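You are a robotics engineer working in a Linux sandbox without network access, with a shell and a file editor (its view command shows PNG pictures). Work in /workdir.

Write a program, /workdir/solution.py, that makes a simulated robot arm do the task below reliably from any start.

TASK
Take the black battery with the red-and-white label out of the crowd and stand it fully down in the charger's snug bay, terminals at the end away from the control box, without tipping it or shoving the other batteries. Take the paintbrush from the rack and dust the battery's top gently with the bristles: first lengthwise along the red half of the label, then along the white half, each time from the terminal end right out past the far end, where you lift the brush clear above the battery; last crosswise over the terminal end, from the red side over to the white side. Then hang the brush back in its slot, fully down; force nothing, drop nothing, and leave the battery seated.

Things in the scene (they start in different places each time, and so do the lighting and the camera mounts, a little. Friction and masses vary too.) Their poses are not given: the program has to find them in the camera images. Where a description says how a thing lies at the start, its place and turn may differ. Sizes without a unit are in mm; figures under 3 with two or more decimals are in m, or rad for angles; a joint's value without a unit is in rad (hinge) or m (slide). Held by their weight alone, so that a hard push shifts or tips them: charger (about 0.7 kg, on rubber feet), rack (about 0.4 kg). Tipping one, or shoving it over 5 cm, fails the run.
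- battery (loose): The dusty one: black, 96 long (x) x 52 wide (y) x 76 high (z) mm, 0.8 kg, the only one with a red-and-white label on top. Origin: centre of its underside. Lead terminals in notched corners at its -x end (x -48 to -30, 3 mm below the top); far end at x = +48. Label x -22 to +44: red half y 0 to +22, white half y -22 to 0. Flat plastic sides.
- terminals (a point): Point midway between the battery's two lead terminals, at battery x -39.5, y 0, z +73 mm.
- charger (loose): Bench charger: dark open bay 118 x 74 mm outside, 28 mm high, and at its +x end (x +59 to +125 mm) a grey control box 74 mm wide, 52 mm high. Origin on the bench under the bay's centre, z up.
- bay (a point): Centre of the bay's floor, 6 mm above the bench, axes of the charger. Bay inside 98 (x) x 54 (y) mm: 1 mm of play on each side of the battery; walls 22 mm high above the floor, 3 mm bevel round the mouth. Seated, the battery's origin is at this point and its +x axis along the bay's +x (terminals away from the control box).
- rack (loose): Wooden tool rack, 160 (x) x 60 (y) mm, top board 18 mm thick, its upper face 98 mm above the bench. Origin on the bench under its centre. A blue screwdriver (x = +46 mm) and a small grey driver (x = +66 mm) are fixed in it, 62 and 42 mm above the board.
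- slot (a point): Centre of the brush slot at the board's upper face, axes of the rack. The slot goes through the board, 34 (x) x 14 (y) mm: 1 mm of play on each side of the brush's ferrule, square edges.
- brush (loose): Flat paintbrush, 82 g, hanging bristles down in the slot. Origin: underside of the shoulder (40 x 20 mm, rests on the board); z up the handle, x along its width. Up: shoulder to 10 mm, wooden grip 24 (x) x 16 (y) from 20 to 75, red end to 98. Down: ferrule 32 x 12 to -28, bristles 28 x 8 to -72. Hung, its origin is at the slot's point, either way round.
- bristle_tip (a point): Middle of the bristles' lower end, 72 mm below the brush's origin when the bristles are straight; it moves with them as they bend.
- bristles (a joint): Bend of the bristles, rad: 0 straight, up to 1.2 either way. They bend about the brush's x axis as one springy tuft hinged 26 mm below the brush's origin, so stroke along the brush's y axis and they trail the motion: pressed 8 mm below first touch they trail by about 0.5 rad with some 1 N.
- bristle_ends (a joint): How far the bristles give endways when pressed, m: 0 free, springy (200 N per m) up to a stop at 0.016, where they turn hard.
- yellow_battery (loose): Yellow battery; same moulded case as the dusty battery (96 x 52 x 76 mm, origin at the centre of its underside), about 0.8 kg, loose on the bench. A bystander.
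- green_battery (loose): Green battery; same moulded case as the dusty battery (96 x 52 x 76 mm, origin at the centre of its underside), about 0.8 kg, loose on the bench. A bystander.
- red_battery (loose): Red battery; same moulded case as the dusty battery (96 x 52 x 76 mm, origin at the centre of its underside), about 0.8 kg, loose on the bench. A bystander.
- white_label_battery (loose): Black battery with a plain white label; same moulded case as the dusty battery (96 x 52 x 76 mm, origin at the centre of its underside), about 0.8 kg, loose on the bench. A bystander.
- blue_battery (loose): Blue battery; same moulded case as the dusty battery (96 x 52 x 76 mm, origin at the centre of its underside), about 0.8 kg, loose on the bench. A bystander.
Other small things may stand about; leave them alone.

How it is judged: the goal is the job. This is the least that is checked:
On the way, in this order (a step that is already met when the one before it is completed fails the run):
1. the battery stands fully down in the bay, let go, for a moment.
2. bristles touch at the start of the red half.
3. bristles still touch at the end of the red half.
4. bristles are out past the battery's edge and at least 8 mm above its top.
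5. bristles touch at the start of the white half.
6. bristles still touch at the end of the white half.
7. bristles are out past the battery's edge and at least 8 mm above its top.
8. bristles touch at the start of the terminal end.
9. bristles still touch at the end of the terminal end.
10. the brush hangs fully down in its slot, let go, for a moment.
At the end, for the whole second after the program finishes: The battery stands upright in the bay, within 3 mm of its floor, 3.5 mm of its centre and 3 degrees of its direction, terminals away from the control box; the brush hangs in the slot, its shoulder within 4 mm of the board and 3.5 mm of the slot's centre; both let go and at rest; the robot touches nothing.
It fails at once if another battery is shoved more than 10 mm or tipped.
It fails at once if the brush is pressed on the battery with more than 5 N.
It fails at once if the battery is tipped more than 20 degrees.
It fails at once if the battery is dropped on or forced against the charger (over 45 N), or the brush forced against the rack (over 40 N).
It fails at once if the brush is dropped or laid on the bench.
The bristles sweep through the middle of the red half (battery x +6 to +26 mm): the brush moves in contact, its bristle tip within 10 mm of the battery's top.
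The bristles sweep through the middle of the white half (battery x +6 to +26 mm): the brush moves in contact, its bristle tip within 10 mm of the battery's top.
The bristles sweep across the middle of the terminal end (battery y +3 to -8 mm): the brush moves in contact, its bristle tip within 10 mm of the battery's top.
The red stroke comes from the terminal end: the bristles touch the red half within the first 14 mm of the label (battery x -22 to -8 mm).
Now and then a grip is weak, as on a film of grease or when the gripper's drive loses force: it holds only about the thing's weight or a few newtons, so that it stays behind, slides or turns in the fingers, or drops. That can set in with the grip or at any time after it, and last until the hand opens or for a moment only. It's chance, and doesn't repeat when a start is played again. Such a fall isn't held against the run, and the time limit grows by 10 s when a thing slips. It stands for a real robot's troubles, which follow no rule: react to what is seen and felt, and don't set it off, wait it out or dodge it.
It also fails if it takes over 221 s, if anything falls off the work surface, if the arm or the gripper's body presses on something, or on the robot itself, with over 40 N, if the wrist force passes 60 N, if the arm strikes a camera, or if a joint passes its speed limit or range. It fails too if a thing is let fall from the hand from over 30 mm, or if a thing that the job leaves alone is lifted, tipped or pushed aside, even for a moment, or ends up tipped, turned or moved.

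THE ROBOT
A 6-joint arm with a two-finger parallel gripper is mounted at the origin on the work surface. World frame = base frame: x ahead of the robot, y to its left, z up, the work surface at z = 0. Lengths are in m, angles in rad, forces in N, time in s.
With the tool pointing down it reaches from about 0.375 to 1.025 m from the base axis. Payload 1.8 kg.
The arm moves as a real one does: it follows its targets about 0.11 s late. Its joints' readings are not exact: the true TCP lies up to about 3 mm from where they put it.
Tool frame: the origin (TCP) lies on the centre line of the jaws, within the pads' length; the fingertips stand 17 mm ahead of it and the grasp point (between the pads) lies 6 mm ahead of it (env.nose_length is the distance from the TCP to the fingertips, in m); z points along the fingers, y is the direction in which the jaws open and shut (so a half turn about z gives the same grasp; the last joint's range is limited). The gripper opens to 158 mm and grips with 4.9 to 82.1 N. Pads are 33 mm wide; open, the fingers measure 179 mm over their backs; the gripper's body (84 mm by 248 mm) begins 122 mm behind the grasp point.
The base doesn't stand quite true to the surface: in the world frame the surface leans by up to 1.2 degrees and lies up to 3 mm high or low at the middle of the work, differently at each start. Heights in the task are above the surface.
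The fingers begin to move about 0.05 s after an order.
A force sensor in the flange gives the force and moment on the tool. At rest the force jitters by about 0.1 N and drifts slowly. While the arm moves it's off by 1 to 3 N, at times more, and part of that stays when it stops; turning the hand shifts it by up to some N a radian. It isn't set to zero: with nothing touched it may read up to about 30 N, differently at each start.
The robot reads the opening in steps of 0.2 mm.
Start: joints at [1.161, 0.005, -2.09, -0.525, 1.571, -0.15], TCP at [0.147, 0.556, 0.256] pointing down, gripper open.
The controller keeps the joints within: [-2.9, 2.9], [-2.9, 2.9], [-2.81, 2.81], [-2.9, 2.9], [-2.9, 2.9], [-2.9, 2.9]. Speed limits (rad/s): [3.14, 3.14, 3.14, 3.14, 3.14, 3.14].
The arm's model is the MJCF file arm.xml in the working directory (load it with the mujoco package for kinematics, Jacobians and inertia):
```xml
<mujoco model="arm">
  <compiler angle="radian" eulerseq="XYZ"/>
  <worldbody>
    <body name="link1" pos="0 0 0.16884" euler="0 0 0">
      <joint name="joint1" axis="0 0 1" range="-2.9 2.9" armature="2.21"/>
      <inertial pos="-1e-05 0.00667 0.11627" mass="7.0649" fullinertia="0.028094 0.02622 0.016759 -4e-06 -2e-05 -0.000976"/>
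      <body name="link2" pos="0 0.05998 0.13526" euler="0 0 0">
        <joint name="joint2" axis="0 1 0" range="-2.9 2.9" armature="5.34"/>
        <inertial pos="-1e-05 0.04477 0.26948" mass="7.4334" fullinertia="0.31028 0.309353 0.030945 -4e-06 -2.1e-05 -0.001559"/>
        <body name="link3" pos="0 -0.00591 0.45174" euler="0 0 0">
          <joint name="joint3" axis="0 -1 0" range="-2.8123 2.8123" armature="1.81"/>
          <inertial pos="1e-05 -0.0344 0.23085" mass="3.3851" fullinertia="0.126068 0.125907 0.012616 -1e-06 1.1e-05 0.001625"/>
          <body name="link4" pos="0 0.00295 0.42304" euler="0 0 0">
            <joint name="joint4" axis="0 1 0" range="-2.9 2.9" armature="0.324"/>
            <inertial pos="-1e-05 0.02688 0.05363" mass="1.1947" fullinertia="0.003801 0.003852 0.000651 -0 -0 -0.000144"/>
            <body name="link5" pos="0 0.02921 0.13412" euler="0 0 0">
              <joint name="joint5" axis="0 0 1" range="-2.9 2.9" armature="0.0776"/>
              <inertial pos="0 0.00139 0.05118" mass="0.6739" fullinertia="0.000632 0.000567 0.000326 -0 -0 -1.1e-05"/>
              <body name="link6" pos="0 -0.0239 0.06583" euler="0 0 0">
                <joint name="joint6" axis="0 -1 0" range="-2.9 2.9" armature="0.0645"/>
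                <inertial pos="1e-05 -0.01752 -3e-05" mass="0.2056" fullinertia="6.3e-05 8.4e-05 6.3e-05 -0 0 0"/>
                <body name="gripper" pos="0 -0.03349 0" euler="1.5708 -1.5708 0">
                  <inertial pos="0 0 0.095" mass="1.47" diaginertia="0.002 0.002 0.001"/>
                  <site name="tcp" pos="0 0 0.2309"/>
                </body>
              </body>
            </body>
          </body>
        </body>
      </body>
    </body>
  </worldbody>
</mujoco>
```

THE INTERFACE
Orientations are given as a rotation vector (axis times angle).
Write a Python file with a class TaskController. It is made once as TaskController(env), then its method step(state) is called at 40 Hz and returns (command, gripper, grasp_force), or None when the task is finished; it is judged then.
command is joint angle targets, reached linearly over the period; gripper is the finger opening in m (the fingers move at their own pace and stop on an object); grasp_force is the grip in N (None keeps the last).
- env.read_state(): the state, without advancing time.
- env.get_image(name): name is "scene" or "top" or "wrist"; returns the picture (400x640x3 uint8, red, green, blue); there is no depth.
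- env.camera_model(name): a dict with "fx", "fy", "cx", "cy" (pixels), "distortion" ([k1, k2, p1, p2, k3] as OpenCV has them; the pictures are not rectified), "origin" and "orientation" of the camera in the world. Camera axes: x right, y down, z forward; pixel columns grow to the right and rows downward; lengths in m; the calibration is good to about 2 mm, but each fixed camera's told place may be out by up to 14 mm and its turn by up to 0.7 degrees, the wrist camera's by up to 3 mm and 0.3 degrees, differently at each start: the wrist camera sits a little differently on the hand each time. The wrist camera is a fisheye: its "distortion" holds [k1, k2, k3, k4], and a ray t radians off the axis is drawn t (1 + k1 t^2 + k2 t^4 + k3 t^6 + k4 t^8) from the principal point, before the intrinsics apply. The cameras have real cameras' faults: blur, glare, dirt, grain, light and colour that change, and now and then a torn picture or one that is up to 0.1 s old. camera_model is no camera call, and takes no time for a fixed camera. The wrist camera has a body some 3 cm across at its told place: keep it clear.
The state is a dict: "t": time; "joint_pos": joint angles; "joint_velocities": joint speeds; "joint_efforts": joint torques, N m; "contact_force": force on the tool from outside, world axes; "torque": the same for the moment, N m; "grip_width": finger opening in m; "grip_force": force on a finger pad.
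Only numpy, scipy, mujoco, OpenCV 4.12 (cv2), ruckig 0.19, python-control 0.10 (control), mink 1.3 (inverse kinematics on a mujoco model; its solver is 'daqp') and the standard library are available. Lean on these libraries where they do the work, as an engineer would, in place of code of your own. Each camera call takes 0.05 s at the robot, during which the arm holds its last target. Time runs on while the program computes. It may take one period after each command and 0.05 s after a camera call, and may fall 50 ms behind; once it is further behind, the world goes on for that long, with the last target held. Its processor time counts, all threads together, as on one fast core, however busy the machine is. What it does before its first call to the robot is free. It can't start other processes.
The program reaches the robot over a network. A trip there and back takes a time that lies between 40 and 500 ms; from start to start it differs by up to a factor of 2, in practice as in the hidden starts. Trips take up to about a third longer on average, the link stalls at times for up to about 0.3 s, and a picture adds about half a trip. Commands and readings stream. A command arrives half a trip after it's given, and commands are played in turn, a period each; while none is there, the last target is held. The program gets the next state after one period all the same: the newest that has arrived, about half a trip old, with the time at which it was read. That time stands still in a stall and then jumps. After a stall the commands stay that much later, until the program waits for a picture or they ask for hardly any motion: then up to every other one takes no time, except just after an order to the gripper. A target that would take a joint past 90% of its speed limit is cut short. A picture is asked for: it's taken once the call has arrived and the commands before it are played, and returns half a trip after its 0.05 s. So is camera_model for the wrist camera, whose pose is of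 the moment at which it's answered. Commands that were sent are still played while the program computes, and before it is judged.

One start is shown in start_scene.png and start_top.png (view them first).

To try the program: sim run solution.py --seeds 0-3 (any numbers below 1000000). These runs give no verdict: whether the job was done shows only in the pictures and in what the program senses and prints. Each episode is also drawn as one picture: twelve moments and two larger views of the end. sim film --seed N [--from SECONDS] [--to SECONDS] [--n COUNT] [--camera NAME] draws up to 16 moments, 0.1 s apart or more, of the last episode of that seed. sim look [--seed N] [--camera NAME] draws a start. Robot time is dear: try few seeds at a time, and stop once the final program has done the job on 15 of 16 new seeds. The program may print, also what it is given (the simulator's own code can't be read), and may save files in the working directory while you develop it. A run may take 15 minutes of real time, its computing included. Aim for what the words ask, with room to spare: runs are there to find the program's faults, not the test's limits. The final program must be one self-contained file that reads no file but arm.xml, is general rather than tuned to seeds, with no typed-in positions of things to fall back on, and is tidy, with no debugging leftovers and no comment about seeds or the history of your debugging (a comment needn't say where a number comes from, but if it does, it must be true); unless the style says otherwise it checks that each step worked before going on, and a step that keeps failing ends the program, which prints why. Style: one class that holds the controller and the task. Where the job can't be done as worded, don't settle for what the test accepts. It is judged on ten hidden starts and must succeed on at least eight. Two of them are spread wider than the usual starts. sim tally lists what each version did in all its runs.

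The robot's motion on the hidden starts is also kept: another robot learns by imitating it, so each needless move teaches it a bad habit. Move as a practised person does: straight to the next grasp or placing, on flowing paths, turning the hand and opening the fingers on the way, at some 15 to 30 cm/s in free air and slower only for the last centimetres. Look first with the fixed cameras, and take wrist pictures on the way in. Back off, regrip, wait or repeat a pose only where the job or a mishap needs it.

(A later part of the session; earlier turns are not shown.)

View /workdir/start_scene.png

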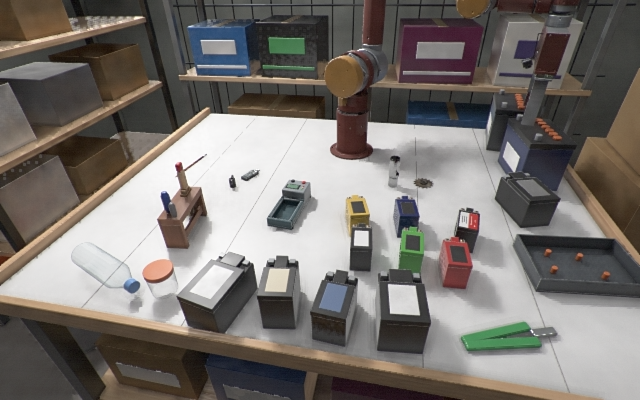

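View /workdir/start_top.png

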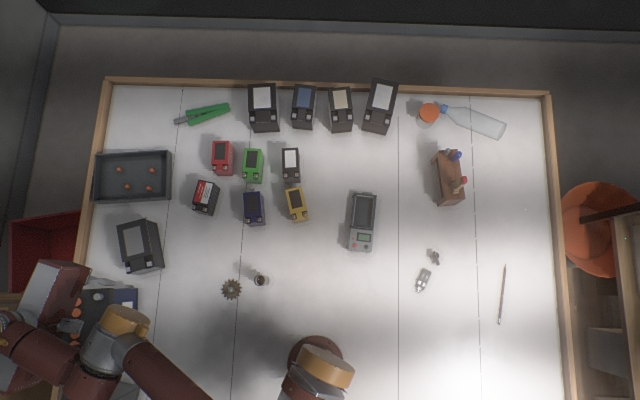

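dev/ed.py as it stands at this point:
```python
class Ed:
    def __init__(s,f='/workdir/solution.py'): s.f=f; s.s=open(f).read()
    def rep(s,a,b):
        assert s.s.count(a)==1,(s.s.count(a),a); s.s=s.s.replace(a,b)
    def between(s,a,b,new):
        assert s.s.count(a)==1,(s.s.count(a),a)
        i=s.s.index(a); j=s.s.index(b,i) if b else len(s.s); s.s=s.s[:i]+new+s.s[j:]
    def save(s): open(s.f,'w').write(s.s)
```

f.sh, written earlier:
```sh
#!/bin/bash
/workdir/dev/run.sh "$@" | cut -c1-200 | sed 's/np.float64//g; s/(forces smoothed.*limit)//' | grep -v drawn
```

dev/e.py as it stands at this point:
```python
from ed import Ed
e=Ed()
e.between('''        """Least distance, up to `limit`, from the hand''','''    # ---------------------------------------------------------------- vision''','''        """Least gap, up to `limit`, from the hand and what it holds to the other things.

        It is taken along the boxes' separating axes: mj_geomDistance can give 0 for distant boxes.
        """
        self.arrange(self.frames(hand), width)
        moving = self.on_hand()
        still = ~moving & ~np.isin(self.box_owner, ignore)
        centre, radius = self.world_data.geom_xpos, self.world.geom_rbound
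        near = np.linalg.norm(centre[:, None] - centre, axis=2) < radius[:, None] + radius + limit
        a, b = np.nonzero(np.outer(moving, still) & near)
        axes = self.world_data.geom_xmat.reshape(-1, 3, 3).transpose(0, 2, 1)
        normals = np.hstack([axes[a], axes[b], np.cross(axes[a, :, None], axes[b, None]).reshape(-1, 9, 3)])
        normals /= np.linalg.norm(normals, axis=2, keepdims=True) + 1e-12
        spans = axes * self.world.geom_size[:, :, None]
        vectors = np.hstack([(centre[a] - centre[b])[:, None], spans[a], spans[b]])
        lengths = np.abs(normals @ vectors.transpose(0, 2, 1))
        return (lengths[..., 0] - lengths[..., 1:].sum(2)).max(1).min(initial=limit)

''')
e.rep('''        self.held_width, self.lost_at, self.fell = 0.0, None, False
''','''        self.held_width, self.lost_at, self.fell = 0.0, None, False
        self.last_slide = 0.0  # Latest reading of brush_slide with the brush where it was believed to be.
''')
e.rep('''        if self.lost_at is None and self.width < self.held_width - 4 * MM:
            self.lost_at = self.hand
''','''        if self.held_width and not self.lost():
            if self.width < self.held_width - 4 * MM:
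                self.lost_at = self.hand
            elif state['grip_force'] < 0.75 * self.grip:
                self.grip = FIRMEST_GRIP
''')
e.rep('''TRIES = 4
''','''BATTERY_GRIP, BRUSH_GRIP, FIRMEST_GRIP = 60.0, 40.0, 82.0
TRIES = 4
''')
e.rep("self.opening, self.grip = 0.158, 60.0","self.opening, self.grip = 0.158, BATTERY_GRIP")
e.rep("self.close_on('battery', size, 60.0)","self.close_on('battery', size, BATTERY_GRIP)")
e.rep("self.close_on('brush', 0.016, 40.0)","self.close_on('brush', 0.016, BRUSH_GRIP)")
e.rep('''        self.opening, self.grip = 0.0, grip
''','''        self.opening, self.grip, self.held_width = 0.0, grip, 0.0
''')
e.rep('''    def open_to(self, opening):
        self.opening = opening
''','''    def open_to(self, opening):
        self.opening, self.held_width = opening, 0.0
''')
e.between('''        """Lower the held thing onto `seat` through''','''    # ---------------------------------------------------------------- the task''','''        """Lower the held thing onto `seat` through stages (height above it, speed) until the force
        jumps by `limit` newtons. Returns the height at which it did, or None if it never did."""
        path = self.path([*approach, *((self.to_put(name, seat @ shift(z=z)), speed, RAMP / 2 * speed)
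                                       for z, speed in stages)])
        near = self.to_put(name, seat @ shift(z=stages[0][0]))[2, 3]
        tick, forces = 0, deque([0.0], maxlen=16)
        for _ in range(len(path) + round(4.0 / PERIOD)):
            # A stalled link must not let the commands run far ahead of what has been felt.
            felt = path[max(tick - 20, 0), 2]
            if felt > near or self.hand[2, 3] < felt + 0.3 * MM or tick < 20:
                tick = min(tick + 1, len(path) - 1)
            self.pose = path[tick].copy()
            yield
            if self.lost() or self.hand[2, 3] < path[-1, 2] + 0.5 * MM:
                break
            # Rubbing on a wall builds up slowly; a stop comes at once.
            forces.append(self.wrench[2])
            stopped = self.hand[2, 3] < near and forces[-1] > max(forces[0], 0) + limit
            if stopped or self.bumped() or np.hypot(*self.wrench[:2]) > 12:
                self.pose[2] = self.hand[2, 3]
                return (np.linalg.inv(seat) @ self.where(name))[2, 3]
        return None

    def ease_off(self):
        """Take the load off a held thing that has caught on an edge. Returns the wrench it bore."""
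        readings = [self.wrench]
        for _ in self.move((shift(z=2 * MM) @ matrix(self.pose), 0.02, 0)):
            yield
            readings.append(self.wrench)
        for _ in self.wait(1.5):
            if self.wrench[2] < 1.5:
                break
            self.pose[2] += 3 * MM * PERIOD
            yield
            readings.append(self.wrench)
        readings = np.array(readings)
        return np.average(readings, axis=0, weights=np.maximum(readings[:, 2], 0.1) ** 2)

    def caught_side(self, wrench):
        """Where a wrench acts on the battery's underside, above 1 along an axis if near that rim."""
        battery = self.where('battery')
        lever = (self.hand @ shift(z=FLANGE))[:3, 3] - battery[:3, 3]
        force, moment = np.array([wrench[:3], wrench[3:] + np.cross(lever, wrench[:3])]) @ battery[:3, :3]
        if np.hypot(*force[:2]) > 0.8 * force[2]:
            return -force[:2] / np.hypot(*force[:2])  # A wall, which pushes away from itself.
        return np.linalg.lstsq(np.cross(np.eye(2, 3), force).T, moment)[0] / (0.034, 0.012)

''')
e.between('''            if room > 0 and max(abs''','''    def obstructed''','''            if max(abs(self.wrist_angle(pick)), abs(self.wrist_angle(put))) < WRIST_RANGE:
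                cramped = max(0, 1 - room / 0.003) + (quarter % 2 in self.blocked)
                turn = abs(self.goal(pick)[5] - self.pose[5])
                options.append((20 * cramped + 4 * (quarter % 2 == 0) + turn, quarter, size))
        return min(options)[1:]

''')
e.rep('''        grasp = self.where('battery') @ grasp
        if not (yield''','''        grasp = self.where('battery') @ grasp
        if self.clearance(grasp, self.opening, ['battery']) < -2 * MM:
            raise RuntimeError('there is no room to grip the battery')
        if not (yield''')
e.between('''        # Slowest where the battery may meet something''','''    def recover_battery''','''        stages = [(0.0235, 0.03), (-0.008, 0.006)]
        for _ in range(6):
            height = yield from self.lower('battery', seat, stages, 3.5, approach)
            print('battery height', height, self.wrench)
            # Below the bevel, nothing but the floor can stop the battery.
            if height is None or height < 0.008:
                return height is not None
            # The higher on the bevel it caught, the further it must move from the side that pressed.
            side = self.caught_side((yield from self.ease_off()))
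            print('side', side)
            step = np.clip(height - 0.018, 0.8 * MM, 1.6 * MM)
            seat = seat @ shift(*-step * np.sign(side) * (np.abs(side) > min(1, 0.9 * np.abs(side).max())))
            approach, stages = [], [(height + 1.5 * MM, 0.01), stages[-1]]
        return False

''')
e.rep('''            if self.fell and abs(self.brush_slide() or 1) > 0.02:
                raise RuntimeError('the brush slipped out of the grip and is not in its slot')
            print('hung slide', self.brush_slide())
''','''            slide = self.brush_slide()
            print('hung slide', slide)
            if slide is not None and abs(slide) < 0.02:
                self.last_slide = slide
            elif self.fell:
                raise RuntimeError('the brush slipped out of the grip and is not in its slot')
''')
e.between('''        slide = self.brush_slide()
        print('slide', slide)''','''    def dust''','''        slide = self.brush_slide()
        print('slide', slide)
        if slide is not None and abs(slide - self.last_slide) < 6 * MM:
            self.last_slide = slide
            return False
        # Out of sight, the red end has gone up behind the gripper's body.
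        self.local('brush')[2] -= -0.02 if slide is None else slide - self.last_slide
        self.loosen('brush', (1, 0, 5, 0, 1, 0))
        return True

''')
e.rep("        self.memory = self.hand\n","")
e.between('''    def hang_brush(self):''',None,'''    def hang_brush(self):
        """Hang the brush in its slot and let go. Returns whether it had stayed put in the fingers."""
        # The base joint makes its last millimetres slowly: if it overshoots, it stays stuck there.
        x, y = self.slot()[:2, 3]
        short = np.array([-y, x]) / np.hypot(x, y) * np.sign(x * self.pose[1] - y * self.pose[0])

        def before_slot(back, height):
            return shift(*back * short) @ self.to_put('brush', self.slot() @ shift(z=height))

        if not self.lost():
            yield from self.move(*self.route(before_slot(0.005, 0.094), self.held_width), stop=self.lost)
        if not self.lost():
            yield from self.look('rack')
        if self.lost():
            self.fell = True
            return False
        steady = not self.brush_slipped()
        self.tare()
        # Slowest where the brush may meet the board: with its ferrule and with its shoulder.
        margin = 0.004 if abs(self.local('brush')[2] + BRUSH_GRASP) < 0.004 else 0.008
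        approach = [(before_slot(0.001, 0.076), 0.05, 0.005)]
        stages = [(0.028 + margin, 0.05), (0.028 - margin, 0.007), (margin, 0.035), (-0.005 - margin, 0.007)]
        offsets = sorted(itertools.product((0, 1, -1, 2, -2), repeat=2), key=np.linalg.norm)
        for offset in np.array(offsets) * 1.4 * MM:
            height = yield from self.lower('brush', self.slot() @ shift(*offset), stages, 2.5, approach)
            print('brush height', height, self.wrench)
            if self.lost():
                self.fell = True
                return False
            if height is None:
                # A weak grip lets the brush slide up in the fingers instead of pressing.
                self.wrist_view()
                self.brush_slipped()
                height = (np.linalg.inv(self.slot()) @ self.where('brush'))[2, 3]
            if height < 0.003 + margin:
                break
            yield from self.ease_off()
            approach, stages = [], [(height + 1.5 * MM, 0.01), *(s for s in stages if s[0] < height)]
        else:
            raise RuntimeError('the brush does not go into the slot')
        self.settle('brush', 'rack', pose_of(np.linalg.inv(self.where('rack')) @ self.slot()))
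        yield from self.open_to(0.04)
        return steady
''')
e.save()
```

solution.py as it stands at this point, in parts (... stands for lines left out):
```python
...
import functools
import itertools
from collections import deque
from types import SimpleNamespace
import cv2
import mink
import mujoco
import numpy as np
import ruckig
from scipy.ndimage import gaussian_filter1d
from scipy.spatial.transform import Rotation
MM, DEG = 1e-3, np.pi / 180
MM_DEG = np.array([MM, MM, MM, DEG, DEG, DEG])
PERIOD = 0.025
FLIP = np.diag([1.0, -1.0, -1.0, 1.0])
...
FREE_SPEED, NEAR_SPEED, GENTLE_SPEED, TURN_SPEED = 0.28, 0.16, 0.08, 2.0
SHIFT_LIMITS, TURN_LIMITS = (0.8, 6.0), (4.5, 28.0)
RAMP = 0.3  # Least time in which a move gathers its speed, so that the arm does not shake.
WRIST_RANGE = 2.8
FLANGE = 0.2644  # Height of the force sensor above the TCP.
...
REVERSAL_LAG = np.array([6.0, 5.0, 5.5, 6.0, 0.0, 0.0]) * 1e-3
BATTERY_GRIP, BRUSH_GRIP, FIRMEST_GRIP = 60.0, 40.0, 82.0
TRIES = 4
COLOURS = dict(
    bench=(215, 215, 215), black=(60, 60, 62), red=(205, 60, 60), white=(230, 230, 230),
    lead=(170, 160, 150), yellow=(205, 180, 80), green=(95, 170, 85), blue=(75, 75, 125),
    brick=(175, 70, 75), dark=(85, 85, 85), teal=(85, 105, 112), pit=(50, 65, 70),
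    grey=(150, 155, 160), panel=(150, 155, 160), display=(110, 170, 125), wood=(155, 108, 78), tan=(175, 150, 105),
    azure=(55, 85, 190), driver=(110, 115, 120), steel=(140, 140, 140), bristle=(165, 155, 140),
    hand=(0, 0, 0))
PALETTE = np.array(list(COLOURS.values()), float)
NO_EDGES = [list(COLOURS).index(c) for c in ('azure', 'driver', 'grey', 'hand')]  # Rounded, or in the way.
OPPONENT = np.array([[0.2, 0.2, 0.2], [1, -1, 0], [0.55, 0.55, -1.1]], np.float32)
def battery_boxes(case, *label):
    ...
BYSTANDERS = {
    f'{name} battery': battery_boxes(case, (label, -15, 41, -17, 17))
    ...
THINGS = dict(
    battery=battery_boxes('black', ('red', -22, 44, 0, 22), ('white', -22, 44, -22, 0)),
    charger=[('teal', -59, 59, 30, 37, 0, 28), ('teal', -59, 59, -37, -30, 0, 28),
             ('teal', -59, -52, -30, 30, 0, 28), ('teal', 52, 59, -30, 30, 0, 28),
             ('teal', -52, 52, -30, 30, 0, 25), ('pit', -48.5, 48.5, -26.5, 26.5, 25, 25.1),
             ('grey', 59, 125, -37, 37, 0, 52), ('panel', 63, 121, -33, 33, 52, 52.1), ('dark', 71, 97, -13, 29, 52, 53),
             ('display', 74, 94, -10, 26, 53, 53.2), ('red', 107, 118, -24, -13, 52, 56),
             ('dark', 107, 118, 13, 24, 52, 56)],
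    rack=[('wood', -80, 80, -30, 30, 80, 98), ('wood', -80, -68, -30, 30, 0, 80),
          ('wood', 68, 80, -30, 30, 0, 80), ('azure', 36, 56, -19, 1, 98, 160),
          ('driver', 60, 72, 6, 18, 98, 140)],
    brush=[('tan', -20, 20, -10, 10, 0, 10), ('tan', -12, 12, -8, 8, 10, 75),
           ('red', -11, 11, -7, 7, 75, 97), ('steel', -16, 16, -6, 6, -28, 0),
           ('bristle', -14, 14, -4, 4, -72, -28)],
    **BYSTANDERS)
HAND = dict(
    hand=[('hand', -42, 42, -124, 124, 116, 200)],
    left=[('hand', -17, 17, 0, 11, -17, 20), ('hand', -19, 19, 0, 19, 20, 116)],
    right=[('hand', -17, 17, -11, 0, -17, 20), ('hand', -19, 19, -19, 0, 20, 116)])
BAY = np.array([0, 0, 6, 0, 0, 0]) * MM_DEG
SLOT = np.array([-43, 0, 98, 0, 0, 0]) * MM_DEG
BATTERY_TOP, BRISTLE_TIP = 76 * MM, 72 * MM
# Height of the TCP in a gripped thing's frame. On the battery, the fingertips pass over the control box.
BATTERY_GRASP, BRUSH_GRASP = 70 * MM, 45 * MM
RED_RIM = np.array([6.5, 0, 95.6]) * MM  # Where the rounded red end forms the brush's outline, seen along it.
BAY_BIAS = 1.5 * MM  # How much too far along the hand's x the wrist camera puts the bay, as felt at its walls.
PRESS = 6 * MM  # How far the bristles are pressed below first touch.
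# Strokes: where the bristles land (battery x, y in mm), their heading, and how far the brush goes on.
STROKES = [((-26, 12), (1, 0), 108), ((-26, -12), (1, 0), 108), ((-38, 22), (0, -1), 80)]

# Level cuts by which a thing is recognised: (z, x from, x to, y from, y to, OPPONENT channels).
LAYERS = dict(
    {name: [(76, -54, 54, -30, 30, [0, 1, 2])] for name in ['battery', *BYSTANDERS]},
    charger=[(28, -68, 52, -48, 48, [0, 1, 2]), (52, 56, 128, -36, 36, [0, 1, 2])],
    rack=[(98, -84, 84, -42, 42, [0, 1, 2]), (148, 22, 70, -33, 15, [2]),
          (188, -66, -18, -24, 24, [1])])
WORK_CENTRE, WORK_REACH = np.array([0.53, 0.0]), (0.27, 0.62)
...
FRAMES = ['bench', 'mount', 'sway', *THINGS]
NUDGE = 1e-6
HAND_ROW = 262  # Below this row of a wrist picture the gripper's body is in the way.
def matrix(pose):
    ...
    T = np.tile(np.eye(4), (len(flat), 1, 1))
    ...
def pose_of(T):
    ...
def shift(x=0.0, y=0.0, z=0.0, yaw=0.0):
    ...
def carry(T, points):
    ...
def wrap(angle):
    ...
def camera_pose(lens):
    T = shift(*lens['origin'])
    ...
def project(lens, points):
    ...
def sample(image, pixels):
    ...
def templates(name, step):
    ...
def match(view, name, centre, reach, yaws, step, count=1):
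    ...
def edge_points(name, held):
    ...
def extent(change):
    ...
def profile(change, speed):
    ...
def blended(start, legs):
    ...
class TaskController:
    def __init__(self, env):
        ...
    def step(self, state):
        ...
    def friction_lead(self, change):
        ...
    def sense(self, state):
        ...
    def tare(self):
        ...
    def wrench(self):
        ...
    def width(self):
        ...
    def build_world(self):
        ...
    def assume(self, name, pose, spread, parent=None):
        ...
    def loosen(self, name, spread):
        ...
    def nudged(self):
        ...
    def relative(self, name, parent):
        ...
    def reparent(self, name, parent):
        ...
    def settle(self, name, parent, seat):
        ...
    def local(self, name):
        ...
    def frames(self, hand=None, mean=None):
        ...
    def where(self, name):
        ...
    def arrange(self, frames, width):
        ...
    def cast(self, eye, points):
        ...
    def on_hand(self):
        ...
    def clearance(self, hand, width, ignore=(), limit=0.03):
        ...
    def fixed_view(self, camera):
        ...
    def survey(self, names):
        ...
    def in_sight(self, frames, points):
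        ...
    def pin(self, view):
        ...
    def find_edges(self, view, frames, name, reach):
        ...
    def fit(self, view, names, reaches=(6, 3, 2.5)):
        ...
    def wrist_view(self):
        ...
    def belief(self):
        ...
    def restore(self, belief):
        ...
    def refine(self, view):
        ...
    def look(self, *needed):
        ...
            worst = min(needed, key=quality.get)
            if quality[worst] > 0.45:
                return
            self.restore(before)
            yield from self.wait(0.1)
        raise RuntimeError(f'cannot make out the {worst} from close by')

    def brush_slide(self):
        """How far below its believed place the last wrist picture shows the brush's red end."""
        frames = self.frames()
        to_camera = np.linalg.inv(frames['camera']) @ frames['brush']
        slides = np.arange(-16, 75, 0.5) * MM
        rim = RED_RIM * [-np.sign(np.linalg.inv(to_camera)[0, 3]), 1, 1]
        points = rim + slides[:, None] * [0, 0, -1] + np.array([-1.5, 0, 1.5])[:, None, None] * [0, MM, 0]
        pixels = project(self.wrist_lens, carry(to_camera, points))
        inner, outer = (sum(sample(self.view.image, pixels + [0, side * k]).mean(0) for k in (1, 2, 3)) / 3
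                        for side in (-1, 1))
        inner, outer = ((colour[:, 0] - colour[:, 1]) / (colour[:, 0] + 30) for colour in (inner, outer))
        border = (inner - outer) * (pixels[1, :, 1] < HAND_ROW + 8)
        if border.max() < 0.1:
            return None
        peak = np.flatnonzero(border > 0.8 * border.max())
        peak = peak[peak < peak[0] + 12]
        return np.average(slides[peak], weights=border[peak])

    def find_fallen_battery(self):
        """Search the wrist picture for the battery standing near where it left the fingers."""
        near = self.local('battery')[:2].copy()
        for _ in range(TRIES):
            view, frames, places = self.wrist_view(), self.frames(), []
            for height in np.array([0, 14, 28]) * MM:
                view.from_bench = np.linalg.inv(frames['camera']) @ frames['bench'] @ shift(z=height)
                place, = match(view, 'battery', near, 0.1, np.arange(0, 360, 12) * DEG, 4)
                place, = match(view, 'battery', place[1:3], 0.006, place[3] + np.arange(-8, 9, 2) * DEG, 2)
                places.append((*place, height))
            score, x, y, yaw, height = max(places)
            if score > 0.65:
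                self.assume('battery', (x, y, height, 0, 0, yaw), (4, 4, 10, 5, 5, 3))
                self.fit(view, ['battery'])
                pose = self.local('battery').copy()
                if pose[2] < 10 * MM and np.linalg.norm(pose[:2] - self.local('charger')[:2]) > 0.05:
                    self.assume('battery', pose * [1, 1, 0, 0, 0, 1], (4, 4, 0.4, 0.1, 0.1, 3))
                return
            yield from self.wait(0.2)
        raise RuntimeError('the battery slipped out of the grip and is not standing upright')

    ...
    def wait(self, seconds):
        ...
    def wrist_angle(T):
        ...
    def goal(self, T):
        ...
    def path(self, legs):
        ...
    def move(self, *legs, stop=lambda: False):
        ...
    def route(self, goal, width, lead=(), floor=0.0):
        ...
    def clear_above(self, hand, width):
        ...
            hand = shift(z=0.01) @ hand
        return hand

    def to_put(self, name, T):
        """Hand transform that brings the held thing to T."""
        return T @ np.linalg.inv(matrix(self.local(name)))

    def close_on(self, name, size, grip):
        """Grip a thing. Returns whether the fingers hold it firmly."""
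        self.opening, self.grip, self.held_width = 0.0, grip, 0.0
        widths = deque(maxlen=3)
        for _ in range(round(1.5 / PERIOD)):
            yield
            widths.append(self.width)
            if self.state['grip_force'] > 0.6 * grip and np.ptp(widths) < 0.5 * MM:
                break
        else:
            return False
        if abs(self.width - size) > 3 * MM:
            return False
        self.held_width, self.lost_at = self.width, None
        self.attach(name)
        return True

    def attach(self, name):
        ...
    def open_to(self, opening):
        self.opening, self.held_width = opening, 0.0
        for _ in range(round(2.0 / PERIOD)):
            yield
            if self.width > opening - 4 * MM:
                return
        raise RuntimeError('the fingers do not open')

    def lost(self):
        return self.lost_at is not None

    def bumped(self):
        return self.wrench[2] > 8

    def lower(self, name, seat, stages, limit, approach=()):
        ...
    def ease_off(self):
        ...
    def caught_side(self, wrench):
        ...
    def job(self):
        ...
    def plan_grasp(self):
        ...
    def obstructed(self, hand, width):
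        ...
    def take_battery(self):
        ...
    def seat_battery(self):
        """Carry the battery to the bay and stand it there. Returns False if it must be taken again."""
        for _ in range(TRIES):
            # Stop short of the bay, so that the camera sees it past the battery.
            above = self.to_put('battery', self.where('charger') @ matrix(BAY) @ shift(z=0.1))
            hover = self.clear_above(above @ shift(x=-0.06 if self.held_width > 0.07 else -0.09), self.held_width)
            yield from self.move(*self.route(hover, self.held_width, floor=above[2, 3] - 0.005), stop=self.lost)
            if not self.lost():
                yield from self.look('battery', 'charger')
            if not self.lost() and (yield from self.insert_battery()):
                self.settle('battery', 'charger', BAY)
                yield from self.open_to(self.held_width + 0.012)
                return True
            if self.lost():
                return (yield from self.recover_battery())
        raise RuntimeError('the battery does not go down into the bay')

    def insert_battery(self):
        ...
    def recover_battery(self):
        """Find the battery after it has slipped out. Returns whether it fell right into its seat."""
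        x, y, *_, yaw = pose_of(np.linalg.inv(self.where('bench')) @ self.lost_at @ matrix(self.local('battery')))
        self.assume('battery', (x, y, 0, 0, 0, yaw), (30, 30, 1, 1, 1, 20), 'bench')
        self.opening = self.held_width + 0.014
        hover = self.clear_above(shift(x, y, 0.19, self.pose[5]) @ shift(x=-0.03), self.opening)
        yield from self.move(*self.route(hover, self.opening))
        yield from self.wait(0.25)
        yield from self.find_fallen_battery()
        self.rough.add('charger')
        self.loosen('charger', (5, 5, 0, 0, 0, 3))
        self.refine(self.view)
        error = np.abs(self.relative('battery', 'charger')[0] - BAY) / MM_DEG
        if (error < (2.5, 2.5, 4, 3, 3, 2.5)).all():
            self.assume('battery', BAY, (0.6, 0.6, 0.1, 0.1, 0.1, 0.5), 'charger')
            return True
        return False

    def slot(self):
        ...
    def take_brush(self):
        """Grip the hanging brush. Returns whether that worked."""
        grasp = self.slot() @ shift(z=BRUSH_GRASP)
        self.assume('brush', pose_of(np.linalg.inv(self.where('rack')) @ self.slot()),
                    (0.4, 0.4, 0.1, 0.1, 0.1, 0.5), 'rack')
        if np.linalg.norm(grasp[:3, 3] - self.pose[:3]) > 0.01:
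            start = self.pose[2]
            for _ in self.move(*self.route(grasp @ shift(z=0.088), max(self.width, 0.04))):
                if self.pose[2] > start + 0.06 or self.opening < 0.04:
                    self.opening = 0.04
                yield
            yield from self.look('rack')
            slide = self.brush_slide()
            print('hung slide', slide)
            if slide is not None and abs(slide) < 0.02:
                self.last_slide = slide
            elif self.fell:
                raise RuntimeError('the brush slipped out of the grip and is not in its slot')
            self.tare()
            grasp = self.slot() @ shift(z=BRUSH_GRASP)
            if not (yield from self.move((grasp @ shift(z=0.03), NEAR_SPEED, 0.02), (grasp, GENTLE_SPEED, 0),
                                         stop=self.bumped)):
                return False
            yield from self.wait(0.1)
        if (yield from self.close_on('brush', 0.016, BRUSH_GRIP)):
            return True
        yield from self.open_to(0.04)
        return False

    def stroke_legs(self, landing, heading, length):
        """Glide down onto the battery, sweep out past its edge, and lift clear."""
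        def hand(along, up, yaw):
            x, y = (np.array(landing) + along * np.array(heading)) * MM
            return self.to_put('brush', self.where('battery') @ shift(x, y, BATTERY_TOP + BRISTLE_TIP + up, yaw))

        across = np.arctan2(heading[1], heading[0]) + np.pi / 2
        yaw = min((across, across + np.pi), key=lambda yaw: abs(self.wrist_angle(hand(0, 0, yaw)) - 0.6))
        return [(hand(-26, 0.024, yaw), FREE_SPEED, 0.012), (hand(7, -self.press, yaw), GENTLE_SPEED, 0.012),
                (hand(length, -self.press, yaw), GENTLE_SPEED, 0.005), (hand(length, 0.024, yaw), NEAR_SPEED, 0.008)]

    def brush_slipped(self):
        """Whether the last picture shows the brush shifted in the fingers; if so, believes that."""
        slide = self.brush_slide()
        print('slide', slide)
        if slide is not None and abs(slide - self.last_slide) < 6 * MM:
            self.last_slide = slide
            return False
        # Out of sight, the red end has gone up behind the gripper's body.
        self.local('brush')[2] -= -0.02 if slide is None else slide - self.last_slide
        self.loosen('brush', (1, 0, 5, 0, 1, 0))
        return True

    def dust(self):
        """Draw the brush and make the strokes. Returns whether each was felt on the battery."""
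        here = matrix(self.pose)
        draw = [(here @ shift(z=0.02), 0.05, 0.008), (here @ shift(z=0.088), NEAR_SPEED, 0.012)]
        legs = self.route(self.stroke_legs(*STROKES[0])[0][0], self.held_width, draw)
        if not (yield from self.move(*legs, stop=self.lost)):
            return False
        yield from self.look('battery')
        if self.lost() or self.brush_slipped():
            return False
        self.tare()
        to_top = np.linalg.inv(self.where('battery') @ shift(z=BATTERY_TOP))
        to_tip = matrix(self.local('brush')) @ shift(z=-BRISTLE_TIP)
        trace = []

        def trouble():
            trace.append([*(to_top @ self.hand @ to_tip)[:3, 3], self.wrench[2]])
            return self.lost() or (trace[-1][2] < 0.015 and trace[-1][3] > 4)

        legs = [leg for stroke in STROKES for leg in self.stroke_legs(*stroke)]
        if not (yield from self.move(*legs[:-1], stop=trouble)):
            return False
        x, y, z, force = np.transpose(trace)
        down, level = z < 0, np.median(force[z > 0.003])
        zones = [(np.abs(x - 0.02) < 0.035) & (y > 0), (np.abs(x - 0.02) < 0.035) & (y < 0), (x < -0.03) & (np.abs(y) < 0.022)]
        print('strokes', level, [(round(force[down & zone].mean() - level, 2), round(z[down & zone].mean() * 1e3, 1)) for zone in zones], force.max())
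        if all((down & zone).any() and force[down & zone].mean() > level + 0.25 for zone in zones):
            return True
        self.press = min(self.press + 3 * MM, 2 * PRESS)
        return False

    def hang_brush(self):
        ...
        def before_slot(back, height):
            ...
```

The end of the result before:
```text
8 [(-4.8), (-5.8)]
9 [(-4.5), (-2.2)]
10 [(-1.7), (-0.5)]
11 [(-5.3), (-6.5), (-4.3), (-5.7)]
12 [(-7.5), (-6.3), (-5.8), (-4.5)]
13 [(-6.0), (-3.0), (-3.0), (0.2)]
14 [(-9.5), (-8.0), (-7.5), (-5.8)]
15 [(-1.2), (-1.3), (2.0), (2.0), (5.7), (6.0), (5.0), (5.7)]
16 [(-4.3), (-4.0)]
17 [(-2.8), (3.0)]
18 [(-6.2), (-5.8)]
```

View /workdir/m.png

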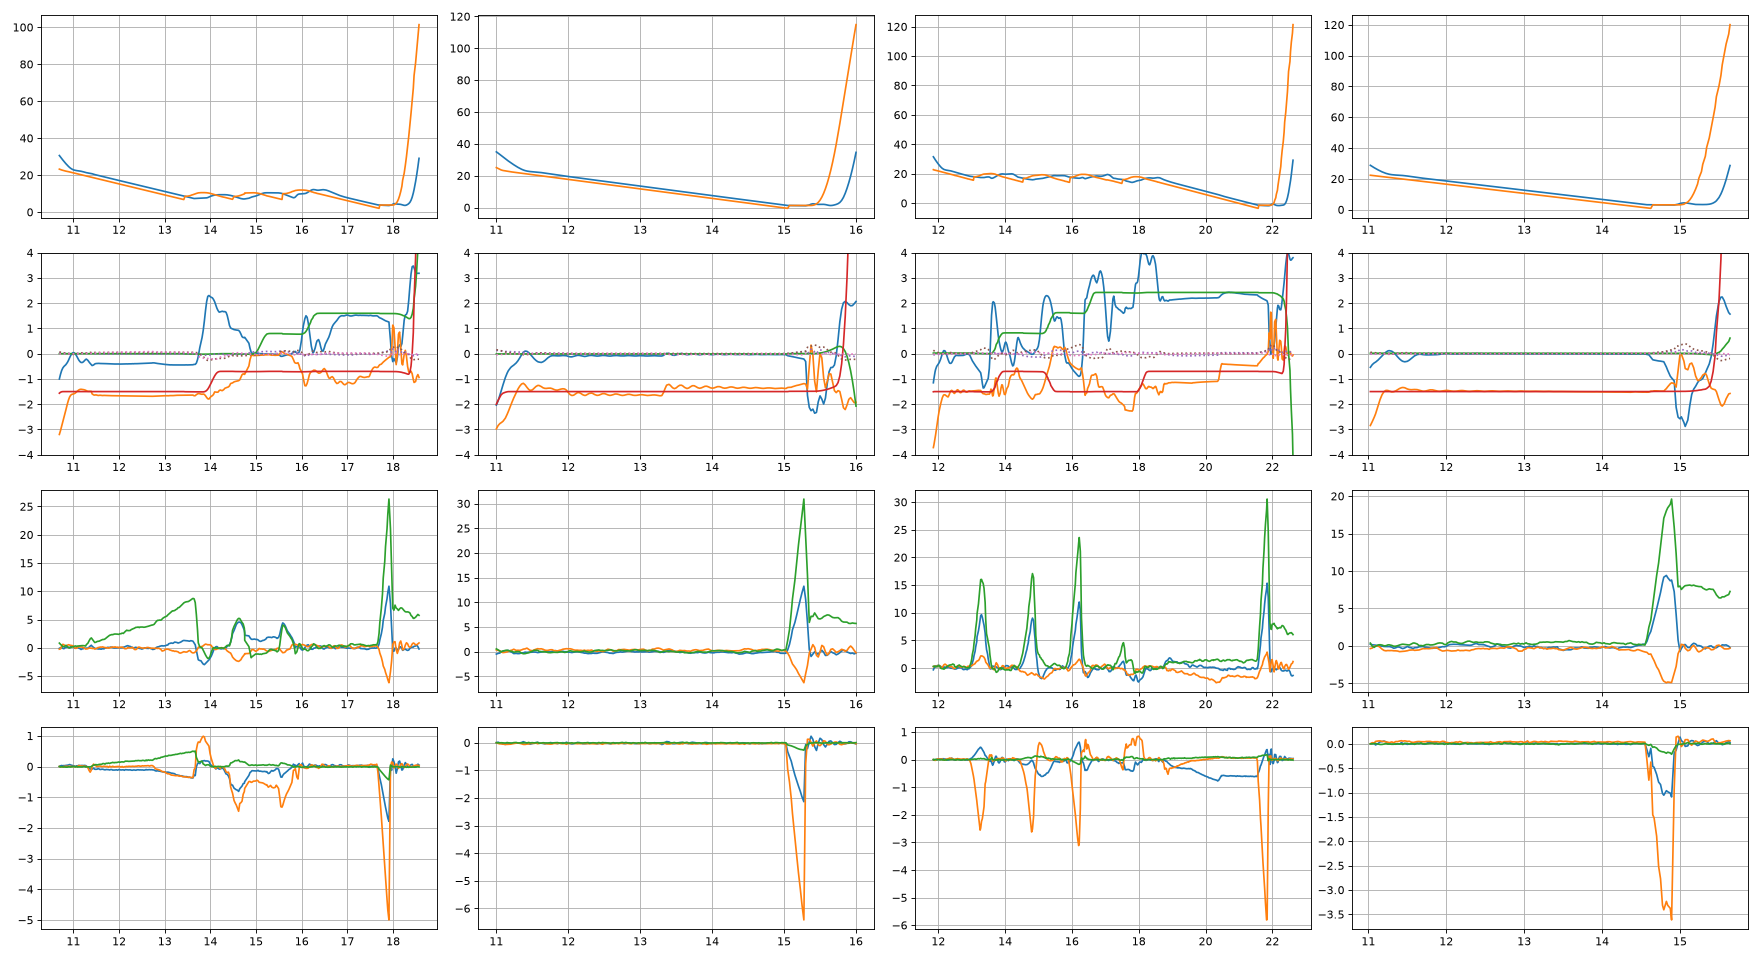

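```bash
cd /workdir && cat > dev/e.py <<'E'
from ed import Ed
e=Ed()
e.rep('''        self.last_slide = 0.0  # Latest reading of brush_slide with the brush where it was believed to be.
''','''        self.brush_in_camera = None  # Where the held brush was last seen to be.
''')
e.rep('''        if self.held_width and not self.lost():
            if self.width < self.held_width - 4 * MM:
                self.lost_at = self.hand
            elif state['grip_force'] < 0.75 * self.grip:
                self.grip = FIRMEST_GRIP
''','''        if not self.lost() and self.width < self.held_width - 4 * MM:
            self.lost_at = self.hand
''')
e.rep("BATTERY_GRIP, BRUSH_GRIP, FIRMEST_GRIP = 60.0, 40.0, 82.0\n","GRIP = dict(battery=60.0, brush=40.0)\n")
e.rep("0.158, BATTERY_GRIP","0.158, GRIP['battery']")
e.rep("self.close_on('battery', size, BATTERY_GRIP)","self.close_on('battery', size)")
e.rep("np.array([6.5, 0, 95.6])","np.array([8.7, 0, 95.6])")
e.between('''    def brush_slide(self):''','''        rim = RED_RIM''','''    def brush_sight(self):
        """Where the brush is believed to be in the wrist camera's frame."""
        frames = self.frames()
        return np.linalg.inv(frames['camera']) @ frames['brush']

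    def brush_slide(self, to_camera):
        """How far below the given place the last wrist picture shows the brush; None if it does not."""
        slides = np.arange(-24, 75, 0.5) * MM
''')
e.rep('''    def find_fallen_battery(self):''','''    def track_brush(self):
        """Follow the held brush in the last picture. Returns how far it has slid from its grasp."""
        slide = self.brush_slide(self.brush_in_camera) or 0.0
        print('slide', slide)
        if abs(slide) > 5 * MM:
            self.brush_in_camera = self.brush_in_camera @ shift(z=-slide)
            self.local('brush')[2] -= slide
            self.loosen('brush', (1, 0, 4, 0, 1, 0))
        return abs(self.local('brush')[2] + BRUSH_GRASP)

    def find_fallen_battery(self):''')
e.rep('''    def close_on(self, name, size, grip):
        """Grip a thing. Returns whether the fingers hold it firmly."""
        self.opening, self.grip, self.held_width = 0.0, grip, 0.0
''','''    def close_on(self, name, size):
        """Grip a thing. Returns whether the fingers hold it."""
        self.opening, self.grip = 0.0, GRIP[name]
''')
e.rep("self.state['grip_force'] > 0.6 * grip and","self.state['grip_force'] > 0.6 * self.grip and")
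e.rep("""        self.opening = self.held_width + 0.014
""","""        self.opening, self.held_width = self.held_width + 0.014, 0.0
""")
e.rep('''    def lost(self):''','''    def carry_off(self, name, legs):
        """Take the gripped thing along the legs. A grip felt to give way at lift-off is made again."""
        grasp, place, size = matrix(self.pose), self.where(name), self.held_width

        def giving_way():
            return self.state['grip_force'] < 0.75 * self.grip and self.pose[2] < grasp[2, 3] + 0.02

        for _ in range(TRIES):
            if (yield from self.move(*legs, stop=lambda: self.lost() or giving_way())) or self.lost():
                return
            print('gave way', self.state['t'], self.state['grip_force'], self.pose[2] - grasp[2, 3])
            yield from self.lower(name, place, [(0.0, 0.01)], 3.5)
            if self.lost():
                return
            yield from self.open_to(size + 0.012)
            yield from self.move((grasp, GENTLE_SPEED, 0))
            if not (yield from self.close_on(name, size)):
                self.held_width, self.lost_at = size, grasp
                return
        raise RuntimeError(f'the grip on the {name} keeps giving way')

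    def lost(self):''')
e.rep('''            stopped = self.hand[2, 3] < near and forces[-1] > max(forces[0], 0) + limit
            if stopped or self.bumped() or np.hypot(*self.wrench[:2]) > 12:
''','''            most = min(max(forces[0], 0) + limit, 14) if self.hand[2, 3] < near else 8
            if forces[-1] > most or np.hypot(*self.wrench[:2]) > 12:
''')
e.rep('''            yield from self.move(*self.route(hover, self.held_width, floor=above[2, 3] - 0.005), stop=self.lost)
''','''            yield from self.carry_off('battery', self.route(hover, self.held_width, floor=above[2, 3] - 0.005))
''')
e.rep('''        stages = [(0.0235, 0.03), (-0.008, 0.006)]
''','''        # Slowest where the battery may meet something: on the bevel and on the floor.
        stages = [(0.0235, 0.03), (0.016, 0.005), (0.0065, 0.014), (-0.008, 0.0035)]
''')
e.rep("0.8 * MM, 1.6 * MM)","1.0 * MM, 1.6 * MM)")
e.rep("approach, stages = [], [(height + 1.5 * MM, 0.01), stages[-1]]","""approach = []
            stages = [(height + 1.5 * MM, 0.01), (height - 2 * MM, 0.005),
                      *(stage for stage in stages if stage[0] < height - 2 * MM)]""")
e.between('''        if np.linalg.norm(grasp[:3, 3] - self.pose[:3]) > 0.01:''','''    def stroke_legs''','''        legs = []
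        if self.fell or np.linalg.norm(grasp[:3, 3] - self.pose[:3]) > 0.06:
            start = self.pose[2]
            for _ in self.move(*self.route(grasp @ shift(z=0.088), max(self.width, 0.04))):
                if self.pose[2] > start + 0.06 or self.fell:
                    self.opening = 0.04
                yield
            yield from self.look('rack')
            slide = self.brush_slide(self.brush_sight())
            if self.fell and (slide is None or abs(slide) > 0.02):
                raise RuntimeError('the brush slipped out of the grip and is not in its slot')
            self.fell, grasp = False, self.slot() @ shift(z=BRUSH_GRASP)
            legs = [(grasp @ shift(z=0.03), NEAR_SPEED, 0.02)]
        self.tare()
        if not (yield from self.move(*legs, (grasp, GENTLE_SPEED, 0), stop=self.bumped)):
            raise RuntimeError('something is in the way of the fingers at the brush')
        # A picture while the fingers close shows how the brush looks before it can have slid.
        yield from self.wait(0.1)
        self.opening, self.grip = 0.0, GRIP['brush']
        yield from self.wait(0.1)
        self.wrist_view()
        if not (yield from self.close_on('brush', 0.016)):
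            yield from self.open_to(0.04)
            return False
        sight = self.brush_sight()
        print('baseline', self.brush_slide(sight))
        self.brush_in_camera = sight @ shift(z=-(self.brush_slide(sight) or 0.0))
        return True

''')
e.between('''    def brush_slipped(self):''','''    def dust''','')
e.rep('''        legs = self.route(self.stroke_legs(*STROKES[0])[0][0], self.held_width, draw)
        if not (yield from self.move(*legs, stop=self.lost)):
            return False
        yield from self.look('battery')
        if self.lost() or self.brush_slipped():
            return False
''','''        yield from self.carry_off('brush', self.route(self.stroke_legs(*STROKES[0])[0][0], self.held_width, draw))
        if not self.lost():
            yield from self.look('battery')
        if self.lost() or self.track_brush() > MOST_SLIDE:
            return False
''')
e.rep("PRESS = 6 * MM ","MOST_SLIDE = 10 * MM  # A brush that has slid further in the fingers is hung up and gripped again.\nPRESS = 6 * MM ")
e.between('''        steady = not self.brush_slipped()''',None,'''        slid = self.track_brush()
        self.tare()
        # Slowest where the brush may meet the board: with its ferrule and with its shoulder.
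        margin = 0.004 if slid < 4 * MM else 0.008
        descent = [(0.028 + margin, 0.05), (0.028 - margin, 0.007), (margin, 0.035), (-0.005 - margin, 0.006)]
        approach, stages = [(before_slot(0.001, 0.076), 0.05, 0.005)], descent
        offsets = iter(np.array(sorted(itertools.product((0, 1, -1, 2, -2), repeat=2), key=np.linalg.norm)))
        offset = next(offsets)
        for _ in range(20):
            height = yield from self.lower('brush', self.slot() @ shift(*offset * 1.4 * MM), stages, 2.5, approach)
            print('brush height', height, self.wrench)
            if self.lost():
                self.fell = True
                return False
            if height is None or 0.003 + margin < height < 0.02:
                # A weak grip lets the brush slide up in the fingers instead of pressing.
                self.wrist_view()
                self.track_brush()
                height = (np.linalg.inv(self.slot()) @ self.where('brush'))[2, 3]
            if height < 0.003 + margin:
                self.settle('brush', 'rack', pose_of(np.linalg.inv(self.where('rack')) @ self.slot()))
                yield from self.open_to(0.04)
                return slid < MOST_SLIDE
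            yield from self.ease_off()
            if height > 0.02:
                offset = next(offsets)
            approach, stages = [], [(height + 1.5 * MM, 0.01), *(s for s in descent if s[0] < height)]
        raise RuntimeError('the brush does not go into the slot')
''')
e.save()
E
cd dev && python e.py && cd .. && dev/f.sh 19-22; dev/f.sh 15-15
```

```text
seed 19: ran (39.98 s, 1.37 s of it while the program computed)
  peaks : {'wrist_N': 10.41, 'joint_speed': 0.67}
      look t=4.0 battery 0.70 bench [0.87 0.26 0.16]
      look t=8.8 battery 0.90 charger 0.85 bench [ 2.9   0.05 -0.06] battery [ -0.06   0.   -70.16  -0.21  -0.01 -90.02]
    battery height 0.00044857327646381437 [-1.8   1.97  5.14  0.64  0.46  0.09]
      look t=17.6 rack 0.77 bench [ 2.96  0.21 -0.38]
    baseline 0.0027714722264698703
      look t=22.5 battery 0.72 bench [ 3.03  0.26 -0.51]
    slide -0.0017314288200539875
    strokes 0.1946951331457374 [((1.11), (-5.3)), ((1.52), (-5.3)), ((1.09), (-5.5))] 2.20471597446109
      look t=33.1 rack 0.83 bench [ 3.04  0.3  -0.6 ]
    slide -2.07942195804011e-05
    brush height -0.00011574510637180069 [-0.58  0.59  2.91  0.14  0.18  0.01]
seed 20: ran (37.23 s, 1.39 s of it while the program computed)
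  peaks : {'wrist_N': 11.57, 'joint_speed': 0.79}
      look t=3.8 battery 0.72 bench [ 0.47 -0.02 -0.06]
      look t=8.6 battery 0.73 charger 0.79 bench [ 1.02 -0.35 -0.22] battery [ -1.45  -0.01 -72.47  -0.38   0.01 -89.99]
    battery height 0.006051412867271284 [-0.6   0.78  5.26  0.19  0.13  0.03]
      look t=15.5 rack 0.92 bench [ 3.15 -0.72 -0.65]
    baseline 0.001014585592289013
      look t=20.2 battery 0.73 bench [ 2.97 -0.65 -0.78]
    slide 0.0009970693814775461
    strokes -0.2615197926552403 [((1.09), (-5.4)), ((0.95), (-5.5)), ((1.02), (-5.6))] 1.522963790738387
      look t=30.4 rack 1.00 bench [ 2.97 -0.62 -0.83]
    slide -0.00023732945033851772
    brush height 3.648967637673306e-06 [-0.38  0.79  3.11  0.11  0.09 -0.02]
seed 21: ran (39.74 s, 1.38 s of it while the program computed)
  peaks : {'wrist_N': 9.7, 'joint_speed': 0.75}
      look t=4.3 battery 0.86 bench [-0.45 -0.15  0.52]
      look t=9.2 battery 0.87 charger 0.80 bench [ 2.38 -0.49  0.61] battery [ -0.33  -0.01 -68.61  -0.4    0.   -90.02]
    battery height 3.9896630989175175e-05 [-4.    1.    6.06  0.4   1.44 -0.04]
      look t=17.9 rack 0.75 bench [ 2.85 -0.49  0.5 ]
    baseline 0.0027597151743735493
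      look t=22.6 battery 0.71 bench [ 2.91 -0.5   0.79]
    slide -0.00249588607449051
    strokes 0.3628467667864552 [((0.87), (-5.4)), ((0.82), (-5.4)), ((0.67), (-5.4))] 1.9313646069580401
      look t=32.7 rack 0.73 bench [ 2.88 -0.5   0.75]
    slide -0.0002599839264362865
    brush height -2.0791943145012648e-05 [-0.29  0.69  3.13  0.21  0.28 -0.01]
seed 22: ran (41.63 s, 1.32 s of it while the program computed)
  peaks : {'wrist_N': 10.74, 'joint_speed': 0.67}
      look t=4.0 battery 0.81 bench [-0.79 -0.24 -0.04]
      look t=9.5 battery 0.88 charger 0.84 bench [ 0.87 -0.43 -0.05] battery [ -0.1   -0.01 -69.58  -0.21   0.   -90.02]
    battery height 0.016892581387844614 [-3.26  2.33  4.46  0.62  0.48  0.06]
    side [-2.8  2.8]
    battery height -0.0011254827876382226 [-3.26  2.12  6.69  0.37  0.81 -0.1 ]
      look t=19.9 rack 0.87 bench [ 0.51 -0.32  0.04]
    baseline 0.0037524367089272707
      look t=24.6 battery 0.74 bench [ 0.42 -0.31  0.12]
    slide -0.0012249251936372952
    strokes 0.07736583415962706 [((0.8), (-5.4)), ((0.76), (-5.4)), ((0.63), (-5.4))] 2.3198160461782322
      look t=34.6 rack 0.79 bench [ 0.38 -0.31  0.06]
    slide -0.00024002625180990359
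    brush height -0.00017786380822805425 [-0.9   0.94  3.    0.17  0.21 -0.01]
4 run
seed 15: ran (48.04 s, 1.48 s of it while the program computed)
  peaks : {'wrist_N': 18.54, 'joint_speed': 0.69}
      look t=5.2 battery 0.83 bench [ 0.51  0.12 -0.17]
      look t=10.3 battery 0.85 charger 0.87 bench [ 2.25  0.06 -0.33] battery [  1.35   0.01 -68.84  -0.24  -0.02 -90.06]
    battery height 0.01776241067477285 [-2.74 -0.33  4.45  0.05  0.65  0.03]
    side [-1.54 -1.91]
    battery height 0.017008659173317904 [-0.6   0.84  3.72  0.32  0.12  0.04]
    side [-0.86  0.99]
    battery height -0.0014437877584437442 [-2.45 -0.4   4.82  0.07  0.87  0.05]
      look t=23.0 rack 0.78 bench [ 1.53  0.48 -0.23]
    baseline 0.003514384861817247
      look t=28.3 battery 0.73 bench [ 1.59  0.5  -0.23]
    slide 0.005487162449211447
    strokes 0.26943911976270285 [((1.2), (-5.3)), ((1.35), (-5.3)), ((0.87), (-5.4))] 2.3111858780980206
      look t=39.3 rack 0.77 bench [ 1.6   0.51 -0.19]
    slide -1.8847994544602598e-06
    brush height -0.0008744021610626179 [-1.14  1.26  3.19  0.41  0.22  0.01]
1 run
```

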